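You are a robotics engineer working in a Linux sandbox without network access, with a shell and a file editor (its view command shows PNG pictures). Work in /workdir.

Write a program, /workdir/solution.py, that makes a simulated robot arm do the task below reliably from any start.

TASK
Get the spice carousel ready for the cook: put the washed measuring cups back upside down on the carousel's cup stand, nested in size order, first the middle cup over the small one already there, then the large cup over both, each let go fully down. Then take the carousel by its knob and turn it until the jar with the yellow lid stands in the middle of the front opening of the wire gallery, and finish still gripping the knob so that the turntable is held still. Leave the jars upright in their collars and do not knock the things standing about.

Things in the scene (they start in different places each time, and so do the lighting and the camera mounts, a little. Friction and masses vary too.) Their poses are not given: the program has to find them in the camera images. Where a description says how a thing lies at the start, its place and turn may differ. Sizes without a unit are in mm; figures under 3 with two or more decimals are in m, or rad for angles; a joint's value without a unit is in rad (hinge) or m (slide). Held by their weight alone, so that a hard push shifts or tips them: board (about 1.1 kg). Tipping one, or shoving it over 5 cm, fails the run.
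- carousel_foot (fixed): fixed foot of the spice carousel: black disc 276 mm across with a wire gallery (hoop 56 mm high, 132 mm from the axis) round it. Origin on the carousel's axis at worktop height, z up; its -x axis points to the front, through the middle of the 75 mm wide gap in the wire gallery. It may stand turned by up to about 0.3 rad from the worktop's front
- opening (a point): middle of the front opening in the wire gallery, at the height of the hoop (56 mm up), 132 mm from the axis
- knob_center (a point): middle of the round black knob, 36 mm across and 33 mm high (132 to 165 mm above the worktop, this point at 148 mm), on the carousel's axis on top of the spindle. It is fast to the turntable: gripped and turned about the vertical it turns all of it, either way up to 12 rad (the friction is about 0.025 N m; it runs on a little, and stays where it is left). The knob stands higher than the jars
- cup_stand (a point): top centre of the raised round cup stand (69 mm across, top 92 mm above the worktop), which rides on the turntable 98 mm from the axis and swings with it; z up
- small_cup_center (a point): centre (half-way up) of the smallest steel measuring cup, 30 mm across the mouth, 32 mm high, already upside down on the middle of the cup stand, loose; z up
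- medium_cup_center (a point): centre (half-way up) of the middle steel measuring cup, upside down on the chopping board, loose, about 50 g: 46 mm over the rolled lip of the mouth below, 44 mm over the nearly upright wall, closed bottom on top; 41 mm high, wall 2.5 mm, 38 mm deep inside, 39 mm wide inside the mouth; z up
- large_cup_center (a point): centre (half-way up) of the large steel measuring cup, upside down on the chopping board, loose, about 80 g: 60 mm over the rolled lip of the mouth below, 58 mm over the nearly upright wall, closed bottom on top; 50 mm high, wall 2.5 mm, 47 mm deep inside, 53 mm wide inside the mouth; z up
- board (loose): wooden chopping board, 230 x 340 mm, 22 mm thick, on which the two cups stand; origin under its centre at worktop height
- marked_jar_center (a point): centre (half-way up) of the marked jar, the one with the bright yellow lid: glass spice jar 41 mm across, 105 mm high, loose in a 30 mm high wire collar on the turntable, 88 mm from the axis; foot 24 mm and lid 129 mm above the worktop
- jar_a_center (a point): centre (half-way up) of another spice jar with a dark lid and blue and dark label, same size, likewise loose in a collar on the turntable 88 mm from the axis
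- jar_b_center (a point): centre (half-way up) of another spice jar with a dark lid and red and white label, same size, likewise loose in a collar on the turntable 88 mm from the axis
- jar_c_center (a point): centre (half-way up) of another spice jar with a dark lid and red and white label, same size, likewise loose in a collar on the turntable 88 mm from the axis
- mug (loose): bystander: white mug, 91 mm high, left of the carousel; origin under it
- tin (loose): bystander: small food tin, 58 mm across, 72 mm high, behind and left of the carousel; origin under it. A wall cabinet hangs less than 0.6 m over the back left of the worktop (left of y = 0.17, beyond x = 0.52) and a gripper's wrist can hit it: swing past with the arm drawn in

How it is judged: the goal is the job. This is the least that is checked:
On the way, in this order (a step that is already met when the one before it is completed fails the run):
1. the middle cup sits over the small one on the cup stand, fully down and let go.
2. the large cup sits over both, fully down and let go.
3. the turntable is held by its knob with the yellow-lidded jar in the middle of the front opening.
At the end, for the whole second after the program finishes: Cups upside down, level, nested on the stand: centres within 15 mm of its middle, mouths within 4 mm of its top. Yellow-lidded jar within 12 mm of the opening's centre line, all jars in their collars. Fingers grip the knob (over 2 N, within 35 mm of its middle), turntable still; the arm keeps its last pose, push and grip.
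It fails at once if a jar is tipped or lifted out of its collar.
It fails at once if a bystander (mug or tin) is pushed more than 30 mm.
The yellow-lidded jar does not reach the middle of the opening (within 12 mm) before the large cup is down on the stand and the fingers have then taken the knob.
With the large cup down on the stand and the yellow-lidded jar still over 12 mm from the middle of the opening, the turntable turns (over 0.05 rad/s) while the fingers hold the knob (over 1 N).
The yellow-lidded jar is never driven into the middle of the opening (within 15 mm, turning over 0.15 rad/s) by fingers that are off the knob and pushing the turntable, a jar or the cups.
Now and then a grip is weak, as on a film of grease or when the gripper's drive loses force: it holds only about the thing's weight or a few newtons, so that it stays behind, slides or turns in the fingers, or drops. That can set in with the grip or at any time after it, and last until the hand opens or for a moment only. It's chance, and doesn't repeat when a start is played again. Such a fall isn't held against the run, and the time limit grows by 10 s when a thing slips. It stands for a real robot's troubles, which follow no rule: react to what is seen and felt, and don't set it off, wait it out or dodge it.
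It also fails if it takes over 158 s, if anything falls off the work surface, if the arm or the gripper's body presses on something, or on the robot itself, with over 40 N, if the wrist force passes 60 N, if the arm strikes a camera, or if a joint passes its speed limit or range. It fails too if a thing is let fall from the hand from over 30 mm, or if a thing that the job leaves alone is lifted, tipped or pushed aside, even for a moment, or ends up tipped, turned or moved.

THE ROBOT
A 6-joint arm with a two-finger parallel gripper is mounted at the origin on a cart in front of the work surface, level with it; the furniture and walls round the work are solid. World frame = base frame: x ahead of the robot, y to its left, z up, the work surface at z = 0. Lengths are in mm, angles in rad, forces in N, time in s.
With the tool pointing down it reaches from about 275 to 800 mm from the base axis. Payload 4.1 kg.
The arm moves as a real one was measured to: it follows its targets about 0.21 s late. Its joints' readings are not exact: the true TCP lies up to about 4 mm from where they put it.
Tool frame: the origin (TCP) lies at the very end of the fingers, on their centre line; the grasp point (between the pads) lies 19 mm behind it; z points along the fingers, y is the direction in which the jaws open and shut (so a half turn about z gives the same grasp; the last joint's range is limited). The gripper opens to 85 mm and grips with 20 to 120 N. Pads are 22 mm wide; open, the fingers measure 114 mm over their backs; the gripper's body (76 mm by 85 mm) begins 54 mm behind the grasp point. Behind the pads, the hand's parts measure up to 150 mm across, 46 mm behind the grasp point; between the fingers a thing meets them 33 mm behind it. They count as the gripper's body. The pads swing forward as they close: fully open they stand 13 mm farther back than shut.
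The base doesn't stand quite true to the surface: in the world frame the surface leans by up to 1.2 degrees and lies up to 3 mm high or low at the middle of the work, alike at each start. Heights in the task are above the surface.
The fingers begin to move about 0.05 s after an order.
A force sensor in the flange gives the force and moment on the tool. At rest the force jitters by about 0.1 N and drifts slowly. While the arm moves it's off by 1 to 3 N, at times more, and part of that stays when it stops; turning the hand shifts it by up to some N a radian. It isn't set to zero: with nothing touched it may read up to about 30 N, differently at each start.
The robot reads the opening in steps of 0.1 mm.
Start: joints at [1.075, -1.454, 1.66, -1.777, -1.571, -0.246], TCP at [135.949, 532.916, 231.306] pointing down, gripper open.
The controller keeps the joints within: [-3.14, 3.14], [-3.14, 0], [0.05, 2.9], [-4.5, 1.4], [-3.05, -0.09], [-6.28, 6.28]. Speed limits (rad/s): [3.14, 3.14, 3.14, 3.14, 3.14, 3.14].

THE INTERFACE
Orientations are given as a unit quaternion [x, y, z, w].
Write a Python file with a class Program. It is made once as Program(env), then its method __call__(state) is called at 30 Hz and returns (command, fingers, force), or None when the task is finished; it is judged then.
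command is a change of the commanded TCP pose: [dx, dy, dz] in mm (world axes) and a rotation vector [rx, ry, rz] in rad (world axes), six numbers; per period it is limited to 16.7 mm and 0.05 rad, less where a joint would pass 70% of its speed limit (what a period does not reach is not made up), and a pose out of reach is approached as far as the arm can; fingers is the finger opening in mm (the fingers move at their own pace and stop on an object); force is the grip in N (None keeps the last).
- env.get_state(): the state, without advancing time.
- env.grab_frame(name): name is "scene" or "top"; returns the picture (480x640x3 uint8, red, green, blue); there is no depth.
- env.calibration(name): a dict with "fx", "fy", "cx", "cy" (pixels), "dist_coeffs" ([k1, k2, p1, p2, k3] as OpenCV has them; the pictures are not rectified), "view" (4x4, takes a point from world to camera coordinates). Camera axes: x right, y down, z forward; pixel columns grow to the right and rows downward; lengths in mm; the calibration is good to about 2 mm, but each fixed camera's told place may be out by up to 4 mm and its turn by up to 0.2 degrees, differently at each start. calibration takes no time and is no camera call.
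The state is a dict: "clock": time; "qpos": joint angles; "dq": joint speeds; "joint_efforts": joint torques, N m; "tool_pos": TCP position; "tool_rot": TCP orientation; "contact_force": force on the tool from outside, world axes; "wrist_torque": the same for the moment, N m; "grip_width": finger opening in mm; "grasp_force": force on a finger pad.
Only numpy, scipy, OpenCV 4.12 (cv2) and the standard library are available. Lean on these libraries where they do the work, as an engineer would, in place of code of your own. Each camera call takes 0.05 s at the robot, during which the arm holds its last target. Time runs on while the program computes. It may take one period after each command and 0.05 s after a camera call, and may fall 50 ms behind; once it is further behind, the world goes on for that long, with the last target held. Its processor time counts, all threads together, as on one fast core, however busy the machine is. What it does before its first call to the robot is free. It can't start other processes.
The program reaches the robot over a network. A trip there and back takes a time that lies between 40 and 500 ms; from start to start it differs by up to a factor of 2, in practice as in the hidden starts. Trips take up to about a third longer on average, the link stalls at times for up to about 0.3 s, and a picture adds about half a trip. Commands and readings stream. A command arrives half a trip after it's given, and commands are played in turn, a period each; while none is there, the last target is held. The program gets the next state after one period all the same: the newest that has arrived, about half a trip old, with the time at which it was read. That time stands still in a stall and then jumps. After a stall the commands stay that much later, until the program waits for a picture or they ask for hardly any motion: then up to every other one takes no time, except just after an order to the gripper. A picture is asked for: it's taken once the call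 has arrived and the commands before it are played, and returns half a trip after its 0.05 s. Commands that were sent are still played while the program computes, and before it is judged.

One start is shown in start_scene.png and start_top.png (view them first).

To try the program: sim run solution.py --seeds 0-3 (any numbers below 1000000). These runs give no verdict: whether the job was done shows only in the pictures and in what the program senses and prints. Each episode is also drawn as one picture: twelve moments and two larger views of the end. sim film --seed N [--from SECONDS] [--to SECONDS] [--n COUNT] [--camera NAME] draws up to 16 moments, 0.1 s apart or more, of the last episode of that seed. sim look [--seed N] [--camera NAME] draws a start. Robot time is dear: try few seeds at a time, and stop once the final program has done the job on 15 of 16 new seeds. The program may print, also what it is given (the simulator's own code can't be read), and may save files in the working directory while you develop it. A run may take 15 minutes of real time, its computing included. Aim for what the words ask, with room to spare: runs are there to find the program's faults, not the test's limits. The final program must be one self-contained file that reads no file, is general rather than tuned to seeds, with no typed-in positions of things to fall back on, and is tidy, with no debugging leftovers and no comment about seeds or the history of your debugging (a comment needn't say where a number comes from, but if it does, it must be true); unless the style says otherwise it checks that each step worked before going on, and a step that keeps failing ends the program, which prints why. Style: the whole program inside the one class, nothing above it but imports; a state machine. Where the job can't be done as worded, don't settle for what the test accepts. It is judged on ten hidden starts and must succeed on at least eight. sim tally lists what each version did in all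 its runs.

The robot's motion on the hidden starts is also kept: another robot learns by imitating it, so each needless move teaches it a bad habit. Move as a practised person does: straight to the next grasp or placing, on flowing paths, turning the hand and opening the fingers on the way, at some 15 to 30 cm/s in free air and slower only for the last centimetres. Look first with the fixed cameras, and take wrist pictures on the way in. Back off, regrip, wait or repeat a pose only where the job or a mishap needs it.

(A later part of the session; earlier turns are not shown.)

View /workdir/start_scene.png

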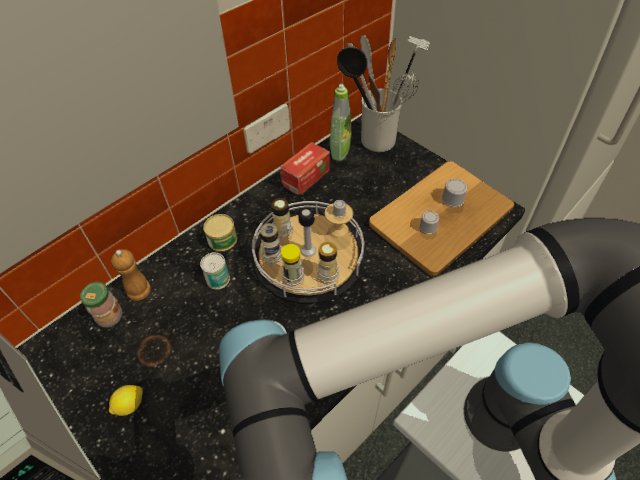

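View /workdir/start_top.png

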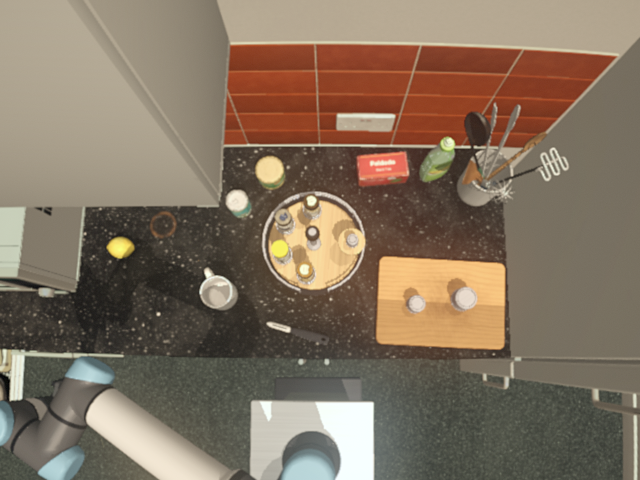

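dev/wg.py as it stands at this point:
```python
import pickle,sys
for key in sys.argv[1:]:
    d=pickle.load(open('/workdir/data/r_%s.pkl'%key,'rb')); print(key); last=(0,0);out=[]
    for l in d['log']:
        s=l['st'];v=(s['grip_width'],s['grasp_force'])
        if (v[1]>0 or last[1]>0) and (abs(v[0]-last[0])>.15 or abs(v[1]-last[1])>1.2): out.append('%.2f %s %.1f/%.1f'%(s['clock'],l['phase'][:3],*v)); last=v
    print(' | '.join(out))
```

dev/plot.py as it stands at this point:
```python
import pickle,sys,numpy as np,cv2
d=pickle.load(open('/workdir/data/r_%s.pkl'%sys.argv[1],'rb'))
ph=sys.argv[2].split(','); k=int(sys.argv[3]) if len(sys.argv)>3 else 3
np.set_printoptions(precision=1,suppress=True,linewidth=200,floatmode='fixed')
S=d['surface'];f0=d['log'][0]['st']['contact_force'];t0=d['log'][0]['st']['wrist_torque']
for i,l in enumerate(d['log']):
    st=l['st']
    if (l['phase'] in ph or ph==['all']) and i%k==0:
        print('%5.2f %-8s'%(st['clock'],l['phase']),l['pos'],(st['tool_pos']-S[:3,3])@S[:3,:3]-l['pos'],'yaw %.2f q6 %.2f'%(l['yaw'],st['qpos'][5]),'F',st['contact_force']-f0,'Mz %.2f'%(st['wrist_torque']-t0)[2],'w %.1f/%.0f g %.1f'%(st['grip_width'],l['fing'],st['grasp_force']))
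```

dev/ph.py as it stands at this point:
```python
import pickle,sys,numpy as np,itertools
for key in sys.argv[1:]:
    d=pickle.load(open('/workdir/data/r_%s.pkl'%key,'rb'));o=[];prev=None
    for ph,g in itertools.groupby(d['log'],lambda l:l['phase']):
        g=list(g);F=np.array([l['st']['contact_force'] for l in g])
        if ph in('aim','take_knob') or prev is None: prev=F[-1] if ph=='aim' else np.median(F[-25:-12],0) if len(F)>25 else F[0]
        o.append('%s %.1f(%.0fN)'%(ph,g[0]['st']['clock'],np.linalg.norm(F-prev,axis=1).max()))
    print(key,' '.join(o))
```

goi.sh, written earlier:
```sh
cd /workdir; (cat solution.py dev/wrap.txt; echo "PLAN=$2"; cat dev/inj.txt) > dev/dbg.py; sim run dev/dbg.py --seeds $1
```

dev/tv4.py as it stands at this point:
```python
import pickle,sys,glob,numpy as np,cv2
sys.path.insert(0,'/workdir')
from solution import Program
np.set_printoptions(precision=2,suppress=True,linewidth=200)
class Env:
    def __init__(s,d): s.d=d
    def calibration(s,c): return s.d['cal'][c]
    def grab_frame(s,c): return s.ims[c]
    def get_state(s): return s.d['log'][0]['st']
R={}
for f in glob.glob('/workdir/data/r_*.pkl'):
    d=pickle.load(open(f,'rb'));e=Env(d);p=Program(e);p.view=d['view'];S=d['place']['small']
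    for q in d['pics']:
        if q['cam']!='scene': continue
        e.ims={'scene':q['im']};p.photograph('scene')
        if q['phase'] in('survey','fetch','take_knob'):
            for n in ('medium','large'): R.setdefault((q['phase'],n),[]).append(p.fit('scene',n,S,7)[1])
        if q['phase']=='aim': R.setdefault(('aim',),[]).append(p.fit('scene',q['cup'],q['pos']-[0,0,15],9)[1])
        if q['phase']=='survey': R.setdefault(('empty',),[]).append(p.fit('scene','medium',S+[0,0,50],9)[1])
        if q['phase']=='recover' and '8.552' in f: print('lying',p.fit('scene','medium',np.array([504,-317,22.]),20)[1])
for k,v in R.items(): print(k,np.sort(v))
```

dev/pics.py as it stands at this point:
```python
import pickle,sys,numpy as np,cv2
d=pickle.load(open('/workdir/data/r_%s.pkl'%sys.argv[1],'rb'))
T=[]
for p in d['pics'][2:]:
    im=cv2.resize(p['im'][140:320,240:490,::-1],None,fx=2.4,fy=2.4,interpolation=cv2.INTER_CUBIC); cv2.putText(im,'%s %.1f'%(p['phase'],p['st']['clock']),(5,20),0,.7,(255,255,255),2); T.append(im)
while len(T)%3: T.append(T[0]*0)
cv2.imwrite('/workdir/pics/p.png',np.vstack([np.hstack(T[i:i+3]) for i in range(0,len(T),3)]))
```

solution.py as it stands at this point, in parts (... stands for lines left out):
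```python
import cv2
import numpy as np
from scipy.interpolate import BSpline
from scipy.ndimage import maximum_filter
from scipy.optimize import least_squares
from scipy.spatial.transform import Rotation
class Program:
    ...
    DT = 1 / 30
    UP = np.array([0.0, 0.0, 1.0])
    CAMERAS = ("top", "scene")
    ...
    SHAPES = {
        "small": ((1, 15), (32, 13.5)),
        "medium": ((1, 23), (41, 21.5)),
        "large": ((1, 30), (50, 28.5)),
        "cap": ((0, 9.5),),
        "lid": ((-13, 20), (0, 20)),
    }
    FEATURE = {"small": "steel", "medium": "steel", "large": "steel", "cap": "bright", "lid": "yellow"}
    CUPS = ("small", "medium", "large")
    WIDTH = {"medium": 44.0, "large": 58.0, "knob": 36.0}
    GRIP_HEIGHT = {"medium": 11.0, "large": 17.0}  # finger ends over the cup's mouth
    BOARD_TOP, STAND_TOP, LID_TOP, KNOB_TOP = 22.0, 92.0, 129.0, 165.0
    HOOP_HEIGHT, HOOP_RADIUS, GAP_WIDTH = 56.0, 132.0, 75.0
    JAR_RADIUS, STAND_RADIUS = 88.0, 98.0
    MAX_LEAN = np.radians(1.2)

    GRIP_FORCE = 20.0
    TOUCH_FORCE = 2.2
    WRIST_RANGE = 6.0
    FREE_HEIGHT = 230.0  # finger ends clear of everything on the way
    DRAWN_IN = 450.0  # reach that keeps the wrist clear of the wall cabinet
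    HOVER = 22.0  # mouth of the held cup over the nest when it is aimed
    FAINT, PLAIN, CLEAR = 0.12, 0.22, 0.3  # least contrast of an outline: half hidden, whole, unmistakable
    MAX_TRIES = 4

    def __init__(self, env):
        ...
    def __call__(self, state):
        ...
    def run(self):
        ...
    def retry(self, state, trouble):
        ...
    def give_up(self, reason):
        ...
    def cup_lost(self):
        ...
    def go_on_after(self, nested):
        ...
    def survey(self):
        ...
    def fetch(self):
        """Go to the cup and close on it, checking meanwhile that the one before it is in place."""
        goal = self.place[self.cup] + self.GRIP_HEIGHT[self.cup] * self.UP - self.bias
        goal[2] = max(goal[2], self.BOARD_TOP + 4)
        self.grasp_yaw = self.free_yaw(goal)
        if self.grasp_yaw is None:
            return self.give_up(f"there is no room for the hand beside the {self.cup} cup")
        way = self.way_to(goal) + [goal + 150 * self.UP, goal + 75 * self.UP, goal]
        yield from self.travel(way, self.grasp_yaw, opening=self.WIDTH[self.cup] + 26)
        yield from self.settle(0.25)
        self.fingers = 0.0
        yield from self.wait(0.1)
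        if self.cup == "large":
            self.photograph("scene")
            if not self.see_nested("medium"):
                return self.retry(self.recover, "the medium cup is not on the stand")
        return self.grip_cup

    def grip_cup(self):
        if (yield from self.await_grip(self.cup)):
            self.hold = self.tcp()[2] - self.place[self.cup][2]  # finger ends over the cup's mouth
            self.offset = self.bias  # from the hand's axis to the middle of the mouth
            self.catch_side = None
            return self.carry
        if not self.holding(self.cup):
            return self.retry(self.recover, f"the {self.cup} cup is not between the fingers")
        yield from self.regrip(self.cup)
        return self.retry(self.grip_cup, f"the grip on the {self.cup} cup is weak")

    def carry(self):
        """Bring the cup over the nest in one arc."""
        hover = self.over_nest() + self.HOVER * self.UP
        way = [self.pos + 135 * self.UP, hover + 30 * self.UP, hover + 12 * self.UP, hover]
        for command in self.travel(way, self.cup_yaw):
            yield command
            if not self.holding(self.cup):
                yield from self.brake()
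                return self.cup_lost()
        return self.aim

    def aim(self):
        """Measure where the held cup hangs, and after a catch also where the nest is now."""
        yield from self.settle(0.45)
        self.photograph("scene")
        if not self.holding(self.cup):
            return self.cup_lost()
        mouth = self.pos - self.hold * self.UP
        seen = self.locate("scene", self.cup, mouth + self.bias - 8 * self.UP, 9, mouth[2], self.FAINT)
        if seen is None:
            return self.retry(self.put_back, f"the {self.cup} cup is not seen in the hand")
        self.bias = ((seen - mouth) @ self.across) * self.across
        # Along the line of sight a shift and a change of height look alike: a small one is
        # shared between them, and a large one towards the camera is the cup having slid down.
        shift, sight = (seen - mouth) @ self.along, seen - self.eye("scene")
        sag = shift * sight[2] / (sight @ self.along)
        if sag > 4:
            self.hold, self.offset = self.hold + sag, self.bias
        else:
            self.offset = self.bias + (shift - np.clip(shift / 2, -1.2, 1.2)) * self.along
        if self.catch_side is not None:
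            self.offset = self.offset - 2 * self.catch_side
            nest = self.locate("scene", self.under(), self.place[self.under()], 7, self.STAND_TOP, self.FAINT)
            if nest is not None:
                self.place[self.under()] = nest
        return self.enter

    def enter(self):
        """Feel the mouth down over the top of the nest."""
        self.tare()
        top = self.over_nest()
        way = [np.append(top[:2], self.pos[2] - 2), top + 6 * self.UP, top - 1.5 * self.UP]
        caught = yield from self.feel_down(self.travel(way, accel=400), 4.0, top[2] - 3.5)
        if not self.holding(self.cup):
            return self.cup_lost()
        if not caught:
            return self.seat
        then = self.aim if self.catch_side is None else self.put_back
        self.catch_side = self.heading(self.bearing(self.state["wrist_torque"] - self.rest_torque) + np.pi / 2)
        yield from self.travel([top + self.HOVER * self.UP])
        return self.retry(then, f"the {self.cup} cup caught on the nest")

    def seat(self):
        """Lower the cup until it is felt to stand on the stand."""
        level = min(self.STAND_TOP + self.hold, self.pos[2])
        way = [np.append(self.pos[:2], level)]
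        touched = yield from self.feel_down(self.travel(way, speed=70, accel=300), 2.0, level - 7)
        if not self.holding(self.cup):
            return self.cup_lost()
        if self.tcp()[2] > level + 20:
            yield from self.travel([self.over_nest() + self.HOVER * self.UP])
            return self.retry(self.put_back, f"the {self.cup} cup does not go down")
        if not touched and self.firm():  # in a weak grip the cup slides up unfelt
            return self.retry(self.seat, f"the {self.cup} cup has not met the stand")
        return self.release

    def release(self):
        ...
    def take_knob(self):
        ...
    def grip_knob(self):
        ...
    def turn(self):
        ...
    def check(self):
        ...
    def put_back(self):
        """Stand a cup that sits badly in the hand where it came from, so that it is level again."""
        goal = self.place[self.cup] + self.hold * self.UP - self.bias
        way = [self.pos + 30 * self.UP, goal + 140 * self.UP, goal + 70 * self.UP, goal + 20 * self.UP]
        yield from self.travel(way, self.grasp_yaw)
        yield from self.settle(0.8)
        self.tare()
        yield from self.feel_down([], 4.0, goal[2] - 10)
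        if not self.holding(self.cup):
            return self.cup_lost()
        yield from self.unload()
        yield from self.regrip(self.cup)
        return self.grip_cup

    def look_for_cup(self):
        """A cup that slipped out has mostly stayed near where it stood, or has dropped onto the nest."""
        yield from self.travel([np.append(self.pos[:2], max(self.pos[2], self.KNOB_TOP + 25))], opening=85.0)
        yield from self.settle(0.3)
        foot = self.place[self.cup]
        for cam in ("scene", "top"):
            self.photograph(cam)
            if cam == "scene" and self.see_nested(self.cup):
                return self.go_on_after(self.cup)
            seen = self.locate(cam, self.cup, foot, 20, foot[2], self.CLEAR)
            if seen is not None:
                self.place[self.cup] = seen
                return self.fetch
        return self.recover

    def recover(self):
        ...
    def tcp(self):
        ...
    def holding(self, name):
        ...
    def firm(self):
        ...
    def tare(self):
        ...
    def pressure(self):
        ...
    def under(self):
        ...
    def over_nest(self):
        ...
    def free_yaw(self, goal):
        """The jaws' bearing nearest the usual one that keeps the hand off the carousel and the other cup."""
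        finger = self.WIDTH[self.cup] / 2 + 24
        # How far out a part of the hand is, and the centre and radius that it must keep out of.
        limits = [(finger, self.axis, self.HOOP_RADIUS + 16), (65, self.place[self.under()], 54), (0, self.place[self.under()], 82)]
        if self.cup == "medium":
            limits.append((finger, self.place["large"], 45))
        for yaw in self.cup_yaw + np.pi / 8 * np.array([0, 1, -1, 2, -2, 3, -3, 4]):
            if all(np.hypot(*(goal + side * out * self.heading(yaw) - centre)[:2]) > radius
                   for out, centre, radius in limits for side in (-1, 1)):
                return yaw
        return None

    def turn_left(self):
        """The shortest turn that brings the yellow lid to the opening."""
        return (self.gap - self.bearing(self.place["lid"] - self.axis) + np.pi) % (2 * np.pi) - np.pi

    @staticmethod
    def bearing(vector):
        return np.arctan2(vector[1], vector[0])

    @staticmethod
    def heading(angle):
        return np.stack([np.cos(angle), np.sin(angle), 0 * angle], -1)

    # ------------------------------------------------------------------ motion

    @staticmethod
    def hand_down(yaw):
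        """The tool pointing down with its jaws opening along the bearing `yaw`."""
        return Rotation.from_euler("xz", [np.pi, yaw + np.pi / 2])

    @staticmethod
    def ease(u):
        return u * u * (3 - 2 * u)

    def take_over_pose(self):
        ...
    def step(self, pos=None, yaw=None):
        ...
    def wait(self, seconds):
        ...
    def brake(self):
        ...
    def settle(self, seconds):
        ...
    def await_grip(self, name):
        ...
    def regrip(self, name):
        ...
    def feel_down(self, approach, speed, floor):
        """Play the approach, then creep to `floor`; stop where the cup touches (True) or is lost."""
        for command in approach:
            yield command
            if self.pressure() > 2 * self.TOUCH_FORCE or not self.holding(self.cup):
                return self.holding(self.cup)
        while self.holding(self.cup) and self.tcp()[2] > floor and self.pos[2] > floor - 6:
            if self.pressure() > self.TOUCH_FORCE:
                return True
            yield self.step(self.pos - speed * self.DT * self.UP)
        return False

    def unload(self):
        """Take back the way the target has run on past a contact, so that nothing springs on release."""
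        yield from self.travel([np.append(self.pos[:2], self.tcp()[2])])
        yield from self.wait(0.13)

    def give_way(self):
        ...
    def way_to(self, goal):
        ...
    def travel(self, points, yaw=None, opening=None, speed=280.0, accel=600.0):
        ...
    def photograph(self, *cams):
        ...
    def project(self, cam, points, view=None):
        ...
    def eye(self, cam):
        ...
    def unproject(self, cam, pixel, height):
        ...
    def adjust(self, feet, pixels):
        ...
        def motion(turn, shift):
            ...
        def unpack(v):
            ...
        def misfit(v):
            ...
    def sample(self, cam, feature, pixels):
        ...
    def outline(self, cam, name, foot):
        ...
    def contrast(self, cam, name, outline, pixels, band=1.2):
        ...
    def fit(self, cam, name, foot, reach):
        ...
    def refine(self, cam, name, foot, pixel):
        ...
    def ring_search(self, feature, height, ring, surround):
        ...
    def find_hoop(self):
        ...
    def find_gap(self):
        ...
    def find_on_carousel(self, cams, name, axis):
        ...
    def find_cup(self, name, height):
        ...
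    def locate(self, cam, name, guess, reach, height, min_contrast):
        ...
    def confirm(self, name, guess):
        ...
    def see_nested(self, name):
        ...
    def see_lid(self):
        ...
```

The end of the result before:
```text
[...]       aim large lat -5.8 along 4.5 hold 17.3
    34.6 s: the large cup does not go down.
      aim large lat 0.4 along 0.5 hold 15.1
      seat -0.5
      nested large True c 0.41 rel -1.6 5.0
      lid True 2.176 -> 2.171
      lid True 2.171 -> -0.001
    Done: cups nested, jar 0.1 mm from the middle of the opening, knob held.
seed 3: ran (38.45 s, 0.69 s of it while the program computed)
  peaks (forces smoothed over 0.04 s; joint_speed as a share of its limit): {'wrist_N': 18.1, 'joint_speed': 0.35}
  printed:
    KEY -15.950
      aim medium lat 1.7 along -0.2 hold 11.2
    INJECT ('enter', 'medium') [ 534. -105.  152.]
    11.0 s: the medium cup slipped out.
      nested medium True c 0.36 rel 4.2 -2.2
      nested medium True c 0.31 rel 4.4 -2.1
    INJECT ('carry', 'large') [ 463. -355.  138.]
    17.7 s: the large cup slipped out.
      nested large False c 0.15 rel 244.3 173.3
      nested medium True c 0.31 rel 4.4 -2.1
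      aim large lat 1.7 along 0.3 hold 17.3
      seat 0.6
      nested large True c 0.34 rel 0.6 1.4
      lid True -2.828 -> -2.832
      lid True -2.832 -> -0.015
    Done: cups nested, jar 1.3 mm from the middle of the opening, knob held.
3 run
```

```bash
cd /workdir/dev; python3 wg.py -8.552 -22.149; python3 plot.py -22.149 enter,seat 2 | sed -n 14,52p; echo; python3 plot.py -8.552 enter,seat 2 | awk '$1>32.6 && $1<35.2'; python3 ph.py -22.149 -8.552 -15.950
```

```text
-8.552
7.28 gri 45.7/0.0 | 7.31 car 43.6/21.9 | 7.61 car 43.7/17.2 | 7.64 car 43.7/14.3 | 8.44 car 44.2/0.1 | 8.47 car 47.2/0.0 | 13.18 car 43.6/22.0 | 13.45 car 43.9/6.9 | 13.48 car 44.0/2.1 | 14.12 car 44.0/0.8 | 14.18 car 40.3/0.0 | 18.64 car 43.6/22.1 | 25.48 fet 43.6/23.3 | 25.82 fet 44.1/4.1 | 25.85 fet 48.3/0.0 | 28.80 car 60.7/20.9 | 29.33 car 59.5/18.9 | 29.37 car 57.5/30.7 | 43.61 put 57.5/31.9 | 44.04 put 57.5/30.6 | 44.11 put 58.0/5.3 | 44.14 put 62.2/0.0 | 44.77 car 57.6/21.6 | 51.58 tak 57.6/22.9 | 51.88 tak 58.1/3.2 | 51.92 tak 62.3/0.0 | 54.62 tur 35.1/28.7
-22.149
7.29 gri 48.3/0.8 | 7.33 car 45.4/20.1 | 21.79 put 45.4/21.4 | 22.45 put 47.8/0.0 | 23.06 put 45.9/7.6 | 23.08 car 45.4/20.3 | 23.82 car 43.5/17.0 | 24.09 car 43.6/14.6 | 30.43 fet 48.4/0.0 | 33.51 car 57.6/24.4 | 33.54 car 57.6/22.6 | 33.58 car 57.9/7.3 | 33.61 car 57.9/4.9 | 34.17 car 57.9/3.5 | 34.24 car 57.3/29.8 | 37.32 ent 57.9/10.0 | 37.34 ent 60.5/0.0 | 42.26 tur 35.2/27.4
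11.47 enter    [546.4 -31.8 132.1] [ 1.8 -2.2 16.7] yaw -2.38 q6 0.49 F [-6.2  2.7 -0.8] Mz -0.05 w 45.4/0 g 20.6
11.54 enter    [546.4 -31.8 131.8] [ 1.1 -1.3 12.7] yaw -2.38 q6 0.49 F [-7.4  2.9 -0.2] Mz -0.06 w 45.4/0 g 20.6
11.61 enter    [546.4 -31.8 131.5] [ 0.6 -0.7  9.1] yaw -2.38 q6 0.49 F [-7.3  3.2 -0.8] Mz -0.06 w 45.4/0 g 20.6
11.68 enter    [546.4 -31.8 131.3] [ 0.3 -0.4  6.5] yaw -2.38 q6 0.49 F [-6.8  2.5 -1.0] Mz -0.06 w 45.4/0 g 20.6
11.73 enter    [546.4 -31.8 131.0] [ 0.2 -0.2  5.1] yaw -2.38 q6 0.49 F [-6.4  2.8 -0.9] Mz -0.04 w 45.4/0 g 20.6
11.80 enter    [546.4 -31.8 130.7] [ 0.1 -0.1  4.1] yaw -2.38 q6 0.49 F [-6.7  3.2 -0.7] Mz -0.05 w 45.4/0 g 20.6
11.87 enter    [546.4 -31.8 130.5] [ 0.0 -0.1  3.5] yaw -2.38 q6 0.49 F [-6.9  2.9 -0.3] Mz -0.07 w 45.4/0 g 20.6
11.94 enter    [546.4 -31.8 130.2] [ 0.0 -0.0  3.2] yaw -2.38 q6 0.49 F [-6.6  2.7  0.9] Mz -0.05 w 45.4/0 g 20.6
12.01 enter    [546.4 -31.8 129.9] [-0.0 -0.0  3.0] yaw -2.38 q6 0.49 F [-6.2  2.5 -0.4] Mz -0.03 w 45.4/0 g 20.6
12.07 enter    [546.4 -31.8 129.7] [-0.0 -0.0  3.0] yaw -2.38 q6 0.49 F [-6.3  2.6 -0.4] Mz -0.05 w 45.4/0 g 20.6
12.13 enter    [546.4 -31.8 129.4] [-0.0  0.0  2.9] yaw -2.38 q6 0.49 F [-6.6  2.8 -0.4] Mz -0.06 w 45.4/0 g 20.6
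12.20 enter    [546.4 -31.8 129.1] [-0.0  0.0  2.9] yaw -2.38 q6 0.49 F [-6.4  3.1 -0.4] Mz -0.05 w 45.4/0 g 20.6
12.28 enter    [546.4 -31.8 128.9] [-0.0  0.0  2.8] yaw -2.38 q6 0.49 F [-6.6  3.0  0.2] Mz -0.05 w 45.4/0 g 20.6
12.34 seat     [546.4 -31.8 128.3] [ 0.0 -0.0  3.2] yaw -2.38 q6 0.49 F [-6.6  2.6  0.9] Mz -0.06 w 45.4/0 g 20.7
12.41 seat     [546.4 -31.8 126.5] [ 0.0 -0.0  4.8] yaw -2.38 q6 0.49 F [-7.0  2.6  2.0] Mz -0.05 w 45.4/0 g 20.7
12.53 seat     [546.4 -31.8 123.5] [ 0.1 -0.1  7.4] yaw -2.38 q6 0.49 F [-7.0  2.6  3.3] Mz -0.08 w 45.4/0 g 20.8
12.59 seat     [546.4 -31.8 119.3] [ 0.2 -0.1 11.4] yaw -2.38 q6 0.49 F [-6.8  3.1  4.0] Mz -0.05 w 45.4/0 g 20.8
12.65 seat     [546.4 -31.8 120.5] [ 0.2 -0.1 10.0] yaw -2.38 q6 0.49 F [-6.9  2.8  4.8] Mz -0.05 w 45.4/0 g 20.9
12.72 seat     [546.4 -31.8 124.1] [ 0.2 -0.2  6.2] yaw -2.38 q6 0.49 F [-7.1  2.4  5.3] Mz -0.07 w 45.4/0 g 21.0
12.79 seat     [546.4 -31.8 130.0] [ 0.3 -0.2  0.1] yaw -2.38 q6 0.49 F [-7.2  2.5  5.6] Mz -0.08 w 45.4/0 g 21.0
12.85 seat     [546.4 -31.8 138.3] [ 0.3 -0.2 -8.4] yaw -2.38 q6 0.49 F [-6.8  2.6  6.2] Mz -0.07 w 45.4/0 g 21.1
12.93 seat     [546.4 -31.8 146.5] [  0.3  -0.2 -17.0] yaw -2.38 q6 0.49 F [-6.3  2.7  5.6] Mz -0.06 w 45.4/0 g 20.9
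12.98 seat     [546.4 -31.8 152.4] [  0.4  -0.2 -23.4] yaw -2.38 q6 0.49 F [-6.2  2.2  6.9] Mz -0.05 w 45.4/0 g 21.1
13.06 seat     [546.4 -31.8 156.0] [  0.2  -0.1 -28.0] yaw -2.38 q6 0.49 F [-7.2  3.3 -0.2] Mz -0.04 w 45.4/0 g 20.8
13.12 seat     [546.4 -31.8 157.2] [  0.0  -0.0 -30.7] yaw -2.38 q6 0.49 F [-6.6  3.6  0.2] Mz -0.06 w 45.4/0 g 20.8
26.36 enter    [551.9 -37.6 157.3] [ 0.5 -0.6  0.1] yaw -2.38 q6 0.48 F [-6.4  3.1 -0.6] Mz -0.05 w 43.6/0 g 13.7
26.43 enter    [550.2 -35.8 156.3] [ 2.2 -2.5  1.1] yaw -2.38 q6 0.48 F [-6.5  2.7 -0.5] Mz -0.05 w 43.6/0 g 13.7
26.49 enter    [548.0 -33.3 153.5] [ 4.4 -4.9  3.9] yaw -2.38 q6 0.48 F [-6.5  2.9 -0.5] Mz -0.05 w 43.6/0 g 13.7
26.56 enter    [546.2 -31.3 148.0] [ 6.2 -6.9  9.5] yaw -2.38 q6 0.48 F [-6.6  2.9 -0.6] Mz -0.07 w 43.6/0 g 13.7
26.63 enter    [545.5 -30.5 141.9] [ 6.9 -7.7 15.5] yaw -2.38 q6 0.48 F [-6.7  3.0 -0.5] Mz -0.05 w 43.6/0 g 13.7
26.70 enter    [545.3 -30.3 137.5] [ 7.1 -7.9 19.9] yaw -2.38 q6 0.48 F [-6.5  3.0 -0.5] Mz -0.04 w 43.6/0 g 13.7
26.76 enter    [545.3 -30.3 134.9] [ 7.1 -7.9 22.6] yaw -2.38 q6 0.48 F [-6.5  3.0 -0.6] Mz -0.05 w 43.6/0 g 13.7
26.82 enter    [545.3 -30.3 134.0] [ 7.1 -8.0 23.4] yaw -2.38 q6 0.48 F [-6.5  2.9 -0.6] Mz -0.05 w 43.6/0 g 13.7
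26.90 enter    [545.3 -30.3 133.7] [ 7.1 -7.9 23.7] yaw -2.38 q6 0.48 F [-6.4  3.1 -0.2] Mz -0.05 w 43.6/0 g 13.7
26.97 enter    [545.3 -30.3 133.5] [ 6.9 -7.7 23.9] yaw -2.38 q6 0.48 F [-6.6  2.8 -0.5] Mz -0.05 w 43.6/0 g 13.7
27.02 enter    [545.3 -30.3 133.2] [ 6.4 -7.2 23.9] yaw -2.38 q6 0.48 F [-6.3  3.2 -0.2] Mz -0.05 w 43.6/0 g 13.7
27.09 enter    [545.3 -30.3 132.9] [ 5.3 -5.9 23.1] yaw -2.38 q6 0.48 F [-6.5  3.0  0.1] Mz -0.03 w 43.6/0 g 13.7
27.17 enter    [545.3 -30.3 132.7] [ 3.8 -4.1 20.6] yaw -2.38 q6 0.49 F [-6.6  2.9  0.3] Mz -0.04 w 43.6/0 g 13.7
27.23 enter    [545.3 -30.3 132.4] [ 2.6 -2.8 17.6] yaw -2.38 q6 0.49 F [-6.7  3.4 -0.3] Mz -0.05 w 43.6/0 g 13.7

32.61 enter    [ 530.9 -100.8  146.8] [ 1.3  0.1 12.5] yaw -2.42 q6 0.39 F [-2.9 -0.6 -0.8] Mz 0.06 w 57.5/0 g 30.2
32.67 enter    [ 530.9 -100.8  146.5] [0.7 0.1 9.0] yaw -2.42 q6 0.39 F [-2.7  0.2 -1.1] Mz 0.04 w 57.5/0 g 30.2
32.74 enter    [ 530.9 -100.8  146.3] [0.3 0.1 6.5] yaw -2.42 q6 0.39 F [-3.1 -0.4 -1.0] Mz 0.04 w 57.5/0 g 30.2
32.81 enter    [ 530.9 -100.8  146.0] [0.2 0.0 4.9] yaw -2.42 q6 0.39 F [-2.5 -0.1 -1.3] Mz 0.04 w 57.5/0 g 30.2
32.88 enter    [ 530.9 -100.8  145.7] [0.0 0.0 4.0] yaw -2.42 q6 0.39 F [-3.1 -0.2 -1.0] Mz 0.03 w 57.5/0 g 30.2
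32.94 enter    [ 530.9 -100.8  145.5] [-0.0  0.0  3.5] yaw -2.42 q6 0.39 F [-2.7 -0.4 -1.0] Mz 0.02 w 57.5/0 g 30.2
33.01 enter    [ 530.9 -100.8  145.2] [-0.0  0.0  3.2] yaw -2.42 q6 0.39 F [-2.6 -0.5 -0.9] Mz 0.03 w 57.5/0 g 30.2
33.08 enter    [ 530.9 -100.8  144.9] [-0.0  0.0  3.1] yaw -2.42 q6 0.39 F [-2.8 -0.3 -0.5] Mz 0.05 w 57.5/0 g 30.2
33.14 enter    [ 530.9 -100.8  144.7] [-0.0  0.0  3.0] yaw -2.42 q6 0.39 F [-2.7 -0.4 -1.0] Mz 0.03 w 57.5/0 g 30.2
33.21 enter    [ 530.9 -100.8  144.4] [-0.0  0.0  3.0] yaw -2.42 q6 0.39 F [-2.8 -0.4 -1.1] Mz 0.02 w 57.5/0 g 30.2
33.27 enter    [ 530.9 -100.8  144.1] [-0.0  0.0  2.9] yaw -2.42 q6 0.39 F [-2.9 -0.4 -0.9] Mz 0.01 w 57.5/0 g 30.2
33.34 seat     [ 530.9 -100.8  143.8] [-0.1  0.0  3.0] yaw -2.42 q6 0.39 F [-2.9 -0.1 -0.7] Mz 0.02 w 57.5/0 g 30.2
33.41 seat     [ 530.9 -100.8  142.5] [-0.0  0.0  4.0] yaw -2.42 q6 0.39 F [-3.0 -0.2 -1.0] Mz 0.04 w 57.5/0 g 30.2
33.48 seat     [ 530.9 -100.8  139.9] [-0.1  0.0  6.4] yaw -2.42 q6 0.39 F [-2.9 -0.2 -0.7] Mz 0.02 w 57.5/0 g 30.2
33.54 seat     [ 530.9 -100.8  135.9] [-0.1  0.0 10.0] yaw -2.42 q6 0.39 F [-3.2  0.0 -0.9] Mz 0.03 w 57.5/0 g 30.2
33.61 seat     [ 530.9 -100.8  131.3] [-0.0  0.0 14.4] yaw -2.42 q6 0.39 F [-2.9 -0.2 -0.5] Mz 0.02 w 57.5/0 g 30.2
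33.67 seat     [ 530.9 -100.8  126.6] [-0.1  0.0 18.8] yaw -2.42 q6 0.39 F [-3.0 -0.5 -0.9] Mz 0.03 w 57.5/0 g 30.2
33.74 seat     [ 530.9 -100.8  122.0] [-0.0  0.0 23.2] yaw -2.42 q6 0.39 F [-3.5 -0.3  1.3] Mz 0.04 w 57.5/0 g 30.1
33.81 seat     [ 530.9 -100.8  117.4] [ 0.1  0.0 27.7] yaw -2.42 q6 0.39 F [-3.0 -0.2  2.0] Mz 0.04 w 57.5/0 g 30.1
33.88 seat     [ 530.9 -100.8  113.4] [ 0.1 -0.0 31.5] yaw -2.42 q6 0.39 F [-3.3 -0.2  2.9] Mz 0.03 w 57.5/0 g 30.1
33.94 seat     [ 530.9 -100.8  110.8] [ 0.1 -0.0 33.9] yaw -2.42 q6 0.39 F [-2.9 -0.7  3.1] Mz 0.04 w 57.5/0 g 30.2
34.01 seat     [ 530.9 -100.8  112.0] [ 0.2 -0.0 32.3] yaw -2.42 q6 0.39 F [-3.0 -0.3  3.4] Mz 0.05 w 57.5/0 g 30.2
34.08 seat     [ 530.9 -100.8  115.7] [ 0.2 -0.0 27.7] yaw -2.42 q6 0.39 F [-2.5 -0.1  3.9] Mz 0.04 w 57.5/0 g 30.2
34.14 seat     [ 530.9 -100.8  121.9] [ 0.3 -0.1 20.0] yaw -2.42 q6 0.39 F [0.0 0.7 3.6] Mz 0.01 w 57.5/0 g 29.8
34.21 seat     [ 530.9 -100.8  130.5] [0.1 0.0 8.4] yaw -2.42 q6 0.39 F [-2.3  0.2 -0.6] Mz 0.03 w 57.5/0 g 29.9
34.27 seat     [ 530.9 -100.8  141.5] [ 0.0  0.0 -6.2] yaw -2.42 q6 0.39 F [-1.7 -0.2 -0.7] Mz 0.03 w 57.5/0 g 29.9
34.34 seat     [ 530.9 -100.8  152.6] [  0.0   0.0 -21.3] yaw -2.42 q6 0.39 F [-3.0 -0.1 -0.1] Mz 0.03 w 57.5/0 g 29.9
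34.41 seat     [ 530.9 -100.8  161.2] [  0.0   0.0 -34.2] yaw -2.42 q6 0.39 F [-2.9  0.4 -0.5] Mz 0.04 w 57.5/0 g 29.9
34.48 seat     [ 530.9 -100.8  167.4] [  0.0   0.0 -44.7] yaw -2.42 q6 0.39 F [-2.8 -0.5 -1.3] Mz 0.04 w 57.5/0 g 29.9
34.54 seat     [ 530.9 -100.8  171.1] [ -0.0   0.0 -52.5] yaw -2.42 q6 0.39 F [-2.8  0.6 -1.1] Mz 0.04 w 57.5/0 g 29.9
34.61 seat     [ 530.9 -100.8  172.3] [ -0.0   0.0 -56.7] yaw -2.42 q6 0.39 F [-3.0  0.2 -1.4] Mz 0.02 w 57.5/0 g 29.9
-22.149 fetch 0.0(8N) grip_cup 6.7(2N) carry 7.3(3N) aim 9.3(3N) enter 9.8(2N) seat 12.3(7N) put_back 13.2(21N) carry 23.1(4N) aim 25.1(2N) enter 25.6(2N) seat 28.1(3N) release 29.6(3N) fetch 30.0(4N) carry 32.7(3N) aim 35.2(3N) enter 35.7(2N) look_for_cup 37.5(2N) take_knob 38.5(5N) turn 41.5(30N) check 45.4(7N)
-8.552 fetch 0.0(5N) grip_cup 6.6(2N) carry 7.3(3N) look_for_cup 8.9(3N) fetch 9.5(3N) grip_cup 12.5(2N) carry 13.2(3N) look_for_cup 14.4(2N) fetch 15.1(3N) grip_cup 18.0(1N) carry 18.6(3N) aim 20.4(2N) enter 20.9(2N) seat 23.4(1N) release 25.0(10N) fetch 25.4(14N) carry 27.9(5N) aim 30.3(2N) enter 30.8(2N) seat 33.3(5N) put_back 34.6(29N) grip_cup 44.7(1N) carry 44.8(3N) aim 46.3(3N) enter 46.8(1N) seat 49.3(2N) release 51.0(10N) take_knob 51.5(12N) turn 53.8(23N) check 57.6(10N)
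-15.950 fetch 0.0(4N) grip_cup 6.6(1N) carry 7.3(3N) aim 8.9(2N) enter 9.3(1N) look_for_cup 11.0(2N) fetch 12.1(2N) carry 15.4(4N) look_for_cup 17.7(3N) fetch 18.2(3N) carry 21.1(4N) aim 23.7(2N) enter 24.1(2N) seat 26.7(3N) release 28.2(15N) take_knob 28.6(18N) turn 30.9(8N) check 35.7(5N)
```

```bash
cd /workdir/dev; cat > tv5.py <<'E'
import pickle,sys,glob,numpy as np,cv2
sys.path.insert(0,'/workdir')
from solution import Program
exec(open('tv4.py').read().split('R={}')[0])
T=[]
for f in glob.glob('/workdir/data/r_*.pkl'):
    d=pickle.load(open(f,'rb'));e=Env(d);p=Program(e);p.view=d['view']
    for q in d['pics']:
        if q['cam']=='scene' and q['phase']=='fetch':
            L=q['place']['large'];e.ims={'scene':q['im']};p.photograph('scene');print(L.round(),'%.2f'%p.fit('scene','large',L,6)[1])
            c=p.project('scene',L).astype(int);T.append(cv2.resize(q['im'][c[1]-55:c[1]+25,c[0]-40:c[0]+40,::-1],None,fx=3,fy=3));break
while len(T)%6:T.append(T[0]*0)
cv2.imwrite('/workdir/pics/p.png',np.vstack([np.hstack(T[i:i+6]) for i in range(0,len(T),6)]))
E
python3 tv5.py
```

View /workdir/pics/p.png

```text
[ 480. -289.   22.] 0.42
[ 459. -275.   22.] 0.51
[ 432. -372.   22.] 0.35
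[ 408. -365.   22.] 0.43
[ 451. -396.   22.] 0.41
[ 483. -389.   22.] 0.39
[ 494. -275.   22.] 0.45
[ 471. -268.   22.] 0.41
[ 486. -361.   22.] 0.40
[ 485. -362.   22.] 0.46
[ 477. -382.   22.] 0.39
```

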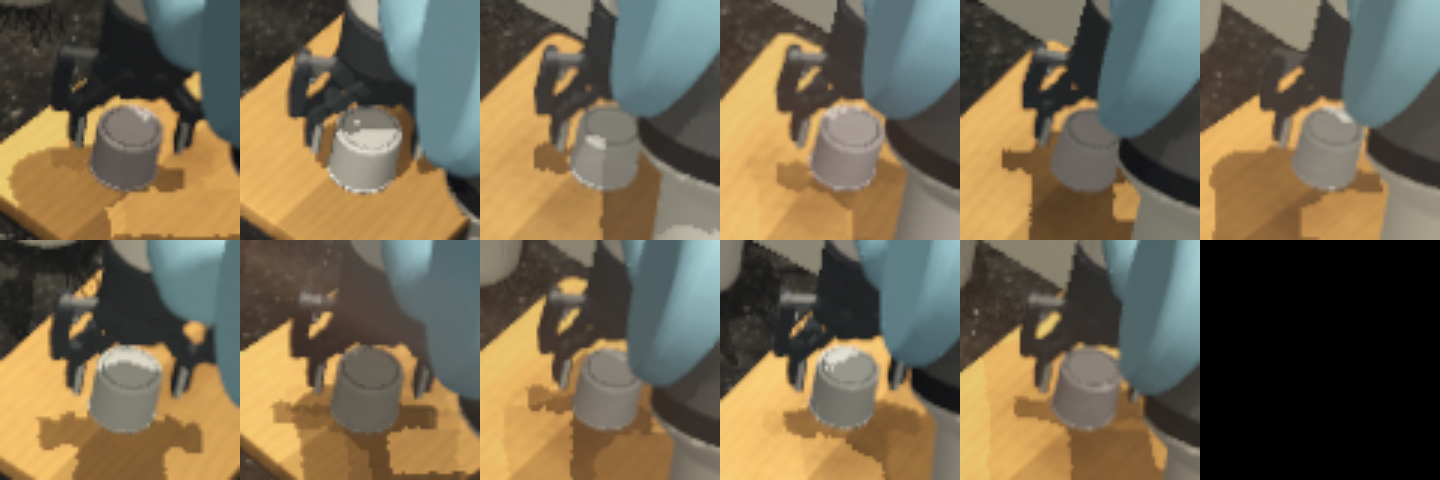

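```bash
cd /workdir; python3 - <<'E'
s=open('solution.py').read()
def rep(a,b):
    global s
    assert s.count(a)==1,(s.count(a),a)
    s=s.replace(a,b)
def block(a,b,new):
    global s
    i=s.index(a); j=s.index(b,i); s=s[:i]+new+s[j:]
rep('''        way = self.way_to(goal) + [goal + 150 * self.UP, goal + 75 * self.UP, goal]
''','''        if self.apart(self.pos, goal) < 80:
            way = [self.at_height(goal, self.pos[2]), goal + 45 * self.UP, goal]
        else:
            way = self.way_to(goal) + [goal + 150 * self.UP, goal + 75 * self.UP, goal]
''')
block("    def carry(self)","    def aim(self)",'''    def carry(self):
        """Bring the cup over the nest in one arc; stop if the grip goes slack."""
        hover = self.over_nest() + self.HOVER * self.UP
        rise = self.at_height(self.pos, max(self.pos[2], self.BOARD_TOP + self.hold + 135))
        slack = 0
        for command in self.travel([rise, hover + 30 * self.UP, hover + 12 * self.UP, hover], self.cup_yaw):
            yield command
            slack = slack + 1 if self.state["grasp_force"] < self.SLACK_FORCE else 0
            if slack == 3:
                yield from self.brake()
                yield from self.settle(0.7)
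                if not self.holding(self.cup):
                    return self.cup_lost()
                return self.retry(self.carry if self.firm() else self.put_back, f"the grip on the {self.cup} cup went slack")
        return self.aim

''')
rep('''top - 1.5 * self.UP]''','''top - 2 * self.UP]''')
rep("4.0, top[2] - 3.5)","6.0, top[2] - 6)")
rep("self.pos[2] > floor - 6:","self.pos[2] > floor - 8:")
block('''        way = [self.pos + 30 * self.UP, goal + 140''','''        if not self.holding(self.cup):''','''        yield from self.travel([self.at_height(goal, self.pos[2]), goal + 35 * self.UP], self.grasp_yaw)
        yield from self.settle(0.7)
        self.tare()
        yield from self.feel_down(self.travel([goal + 4 * self.UP], speed=30), 3.0, goal[2] - 7)
''')
block('''        yield from self.travel([np.append(self.pos[:2], max(self.pos[2], self.KNOB_TOP + 25))]''','''        for cam in ("scene", "top"):''','''        foot = self.place[self.cup]
        over_nest = self.apart(self.pos, self.place[self.under()]) < 100
        self.fingers = self.WIDTH[self.cup] + 26
        yield from self.travel([self.at_height(self.pos, max(self.pos[2], 190 if over_nest else 115))])
        yield from self.wait(0.2)
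''')
rep('''        for command in approach:
            yield command
            if self.pressure() > 2 * self.TOUCH_FORCE or not self.holding(self.cup):
                return self.holding(self.cup)
''','''        for command in approach:
            yield command
            if not self.holding(self.cup):
                return False
            if self.pressure() > 1.5 * self.TOUCH_FORCE:  # the sensor is noisier on the move
                return True
''')
rep("    TOUCH_FORCE = 2.2\n","    SLACK_FORCE = 3.0  # on a pad: too little to carry a cup\n    TOUCH_FORCE = 2.2\n")
rep("np.append(top[:2], self.pos[2] - 2)","self.at_height(top, self.pos[2] - 2)")
rep("np.append(self.pos[:2], level)","self.at_height(self.pos, level)")
rep("np.append(self.pos[:2], self.tcp()[2])","self.at_height(self.pos, self.tcp()[2])")
rep("np.hypot(*(goal + side * out * self.heading(yaw) - centre)[:2])","self.apart(goal + side * out * self.heading(yaw), centre)")
rep('''    @staticmethod
    def bearing(''','''    @staticmethod
    def apart(a, b):
        return np.linalg.norm((a - b)[:2])

    @staticmethod
    def at_height(point, height):
        return np.append(point[:2], height)

    @staticmethod
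    def bearing(''')
open('solution.py','w').write(s)
E
bash dev/goi.sh 1-2 "{'-22.149':{('aim','medium'):(0,-8,1),('carry','large'):6},'-8.552':{('aim','large'):(0,8,2),('carry','medium'):5}}" | grep -v "drawn"; cd dev; python3 ph.py -22.149 -8.552;python3 wg.py -22.149 -8.552
```

```text
seed 1: ran (37.68 s, 0.5 s of it while the program computed)
  peaks (forces smoothed over 0.04 s; joint_speed as a share of its limit): {'wrist_N': 28.6, 'joint_speed': 0.53}
  printed:
    KEY -22.149
      aim medium lat 0.7 along 8.9 hold 11.2
    12.4 s: the medium cup caught on the nest.
      aim medium lat -1.2 along 0.2 hold 11.2
      seat -0.4
      nested medium True c 0.33 rel 2.1 2.7
    INJECT ('carry', 'large') [ 495. -274.   55.]
    22.9 s: the grip on the large cup went slack.
      aim large lat 1.4 along -0.0 hold 33.0
      seat 0.6
      nested large True c 0.29 rel 0.2 1.2
      lid True 2.330 -> 2.323
      lid True 2.323 -> -0.008
    Done: cups nested, jar 0.7 mm from the middle of the opening, knob held.
seed 2: ran (52.95 s, 0.17 s of it while the program computed)
  peaks (forces smoothed over 0.04 s; joint_speed as a share of its limit): {'wrist_N': 23.25, 'joint_speed': 0.54}
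  printed:
    KEY -8.552
    INJECT ('carry', 'medium') [ 498. -387.   45.]
    9.1 s: the grip on the medium cup went slack.
      aim medium lat -0.7 along 0.0 hold 22.1
    18.1 s: the medium cup has not met the stand.
      seat -10.5
      nested medium True c 0.35 rel -0.2 2.3
      aim large lat -0.2 along -7.4 hold 17.3
    28.3 s: the large cup caught on the nest.
      aim large lat 1.5 along -8.8 hold 17.3
    31.4 s: the large cup caught on the nest.
      aim large lat 0.1 along -0.6 hold 19.4
      seat -0.2
      nested large True c 0.41 rel -1.2 0.5
      lid True 2.176 -> 2.176
      lid True 2.176 -> -0.001
    Done: cups nested, jar 0.1 mm from the middle of the opening, knob held.
2 run
-22.149 fetch 0.0(8N) grip_cup 6.5(2N) carry 7.2(4N) aim 9.2(3N) enter 9.6(6N) aim 12.4(4N) enter 12.9(1N) seat 15.6(2N) release 17.1(10N) fetch 17.5(13N) carry 20.3(5N) aim 23.9(2N) enter 24.4(1N) seat 26.9(1N) release 28.3(13N) take_knob 28.7(14N) turn 31.0(29N) check 35.0(7N)
-8.552 fetch 0.0(5N) grip_cup 6.6(2N) carry 7.3(4N) aim 10.3(4N) enter 10.7(3N) seat 13.3(3N) release 19.9(11N) fetch 20.3(14N) carry 22.9(5N) aim 25.3(3N) enter 25.8(9N) aim 28.3(10N) enter 28.8(11N) put_back 31.4(11N) carry 37.4(13N) aim 39.0(4N) enter 39.5(3N) seat 42.1(3N) release 43.8(11N) take_knob 44.2(12N) turn 46.5(24N) check 50.3(6N)
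-22.149
7.12 gri 48.3/0.8 | 7.15 car 45.4/20.1 | 17.43 rel 45.4/21.3 | 17.90 fet 48.9/0.0 | 21.14 car 58.7/20.8 | 21.88 car 62.2/0.0 | 22.01 car 59.1/2.1 | 22.04 car 57.6/23.0 | 29.12 tak 61.2/0.0 | 31.79 tur 35.2/27.4
-8.552
7.27 gri 45.7/0.0 | 7.30 car 43.6/21.8 | 8.03 car 44.1/3.8 | 8.07 car 47.0/0.0 | 8.20 car 43.1/23.6 | 8.80 car 43.6/14.7 | 8.83 car 43.6/12.7 | 19.31 sea 43.8/12.2 | 19.91 rel 43.5/23.7 | 20.74 fet 44.0/3.1 | 20.77 fet 48.2/0.0 | 23.75 car 60.7/20.9 | 27.82 ent 60.7/22.2 | 36.80 put 61.3/8.8 | 36.83 put 65.3/0.0 | 37.43 car 60.7/19.2 | 37.47 car 60.7/20.7 | 38.23 car 60.6/21.9 | 44.58 tak 61.2/9.4 | 44.62 tak 65.3/0.0 | 47.33 tur 35.1/28.7
```

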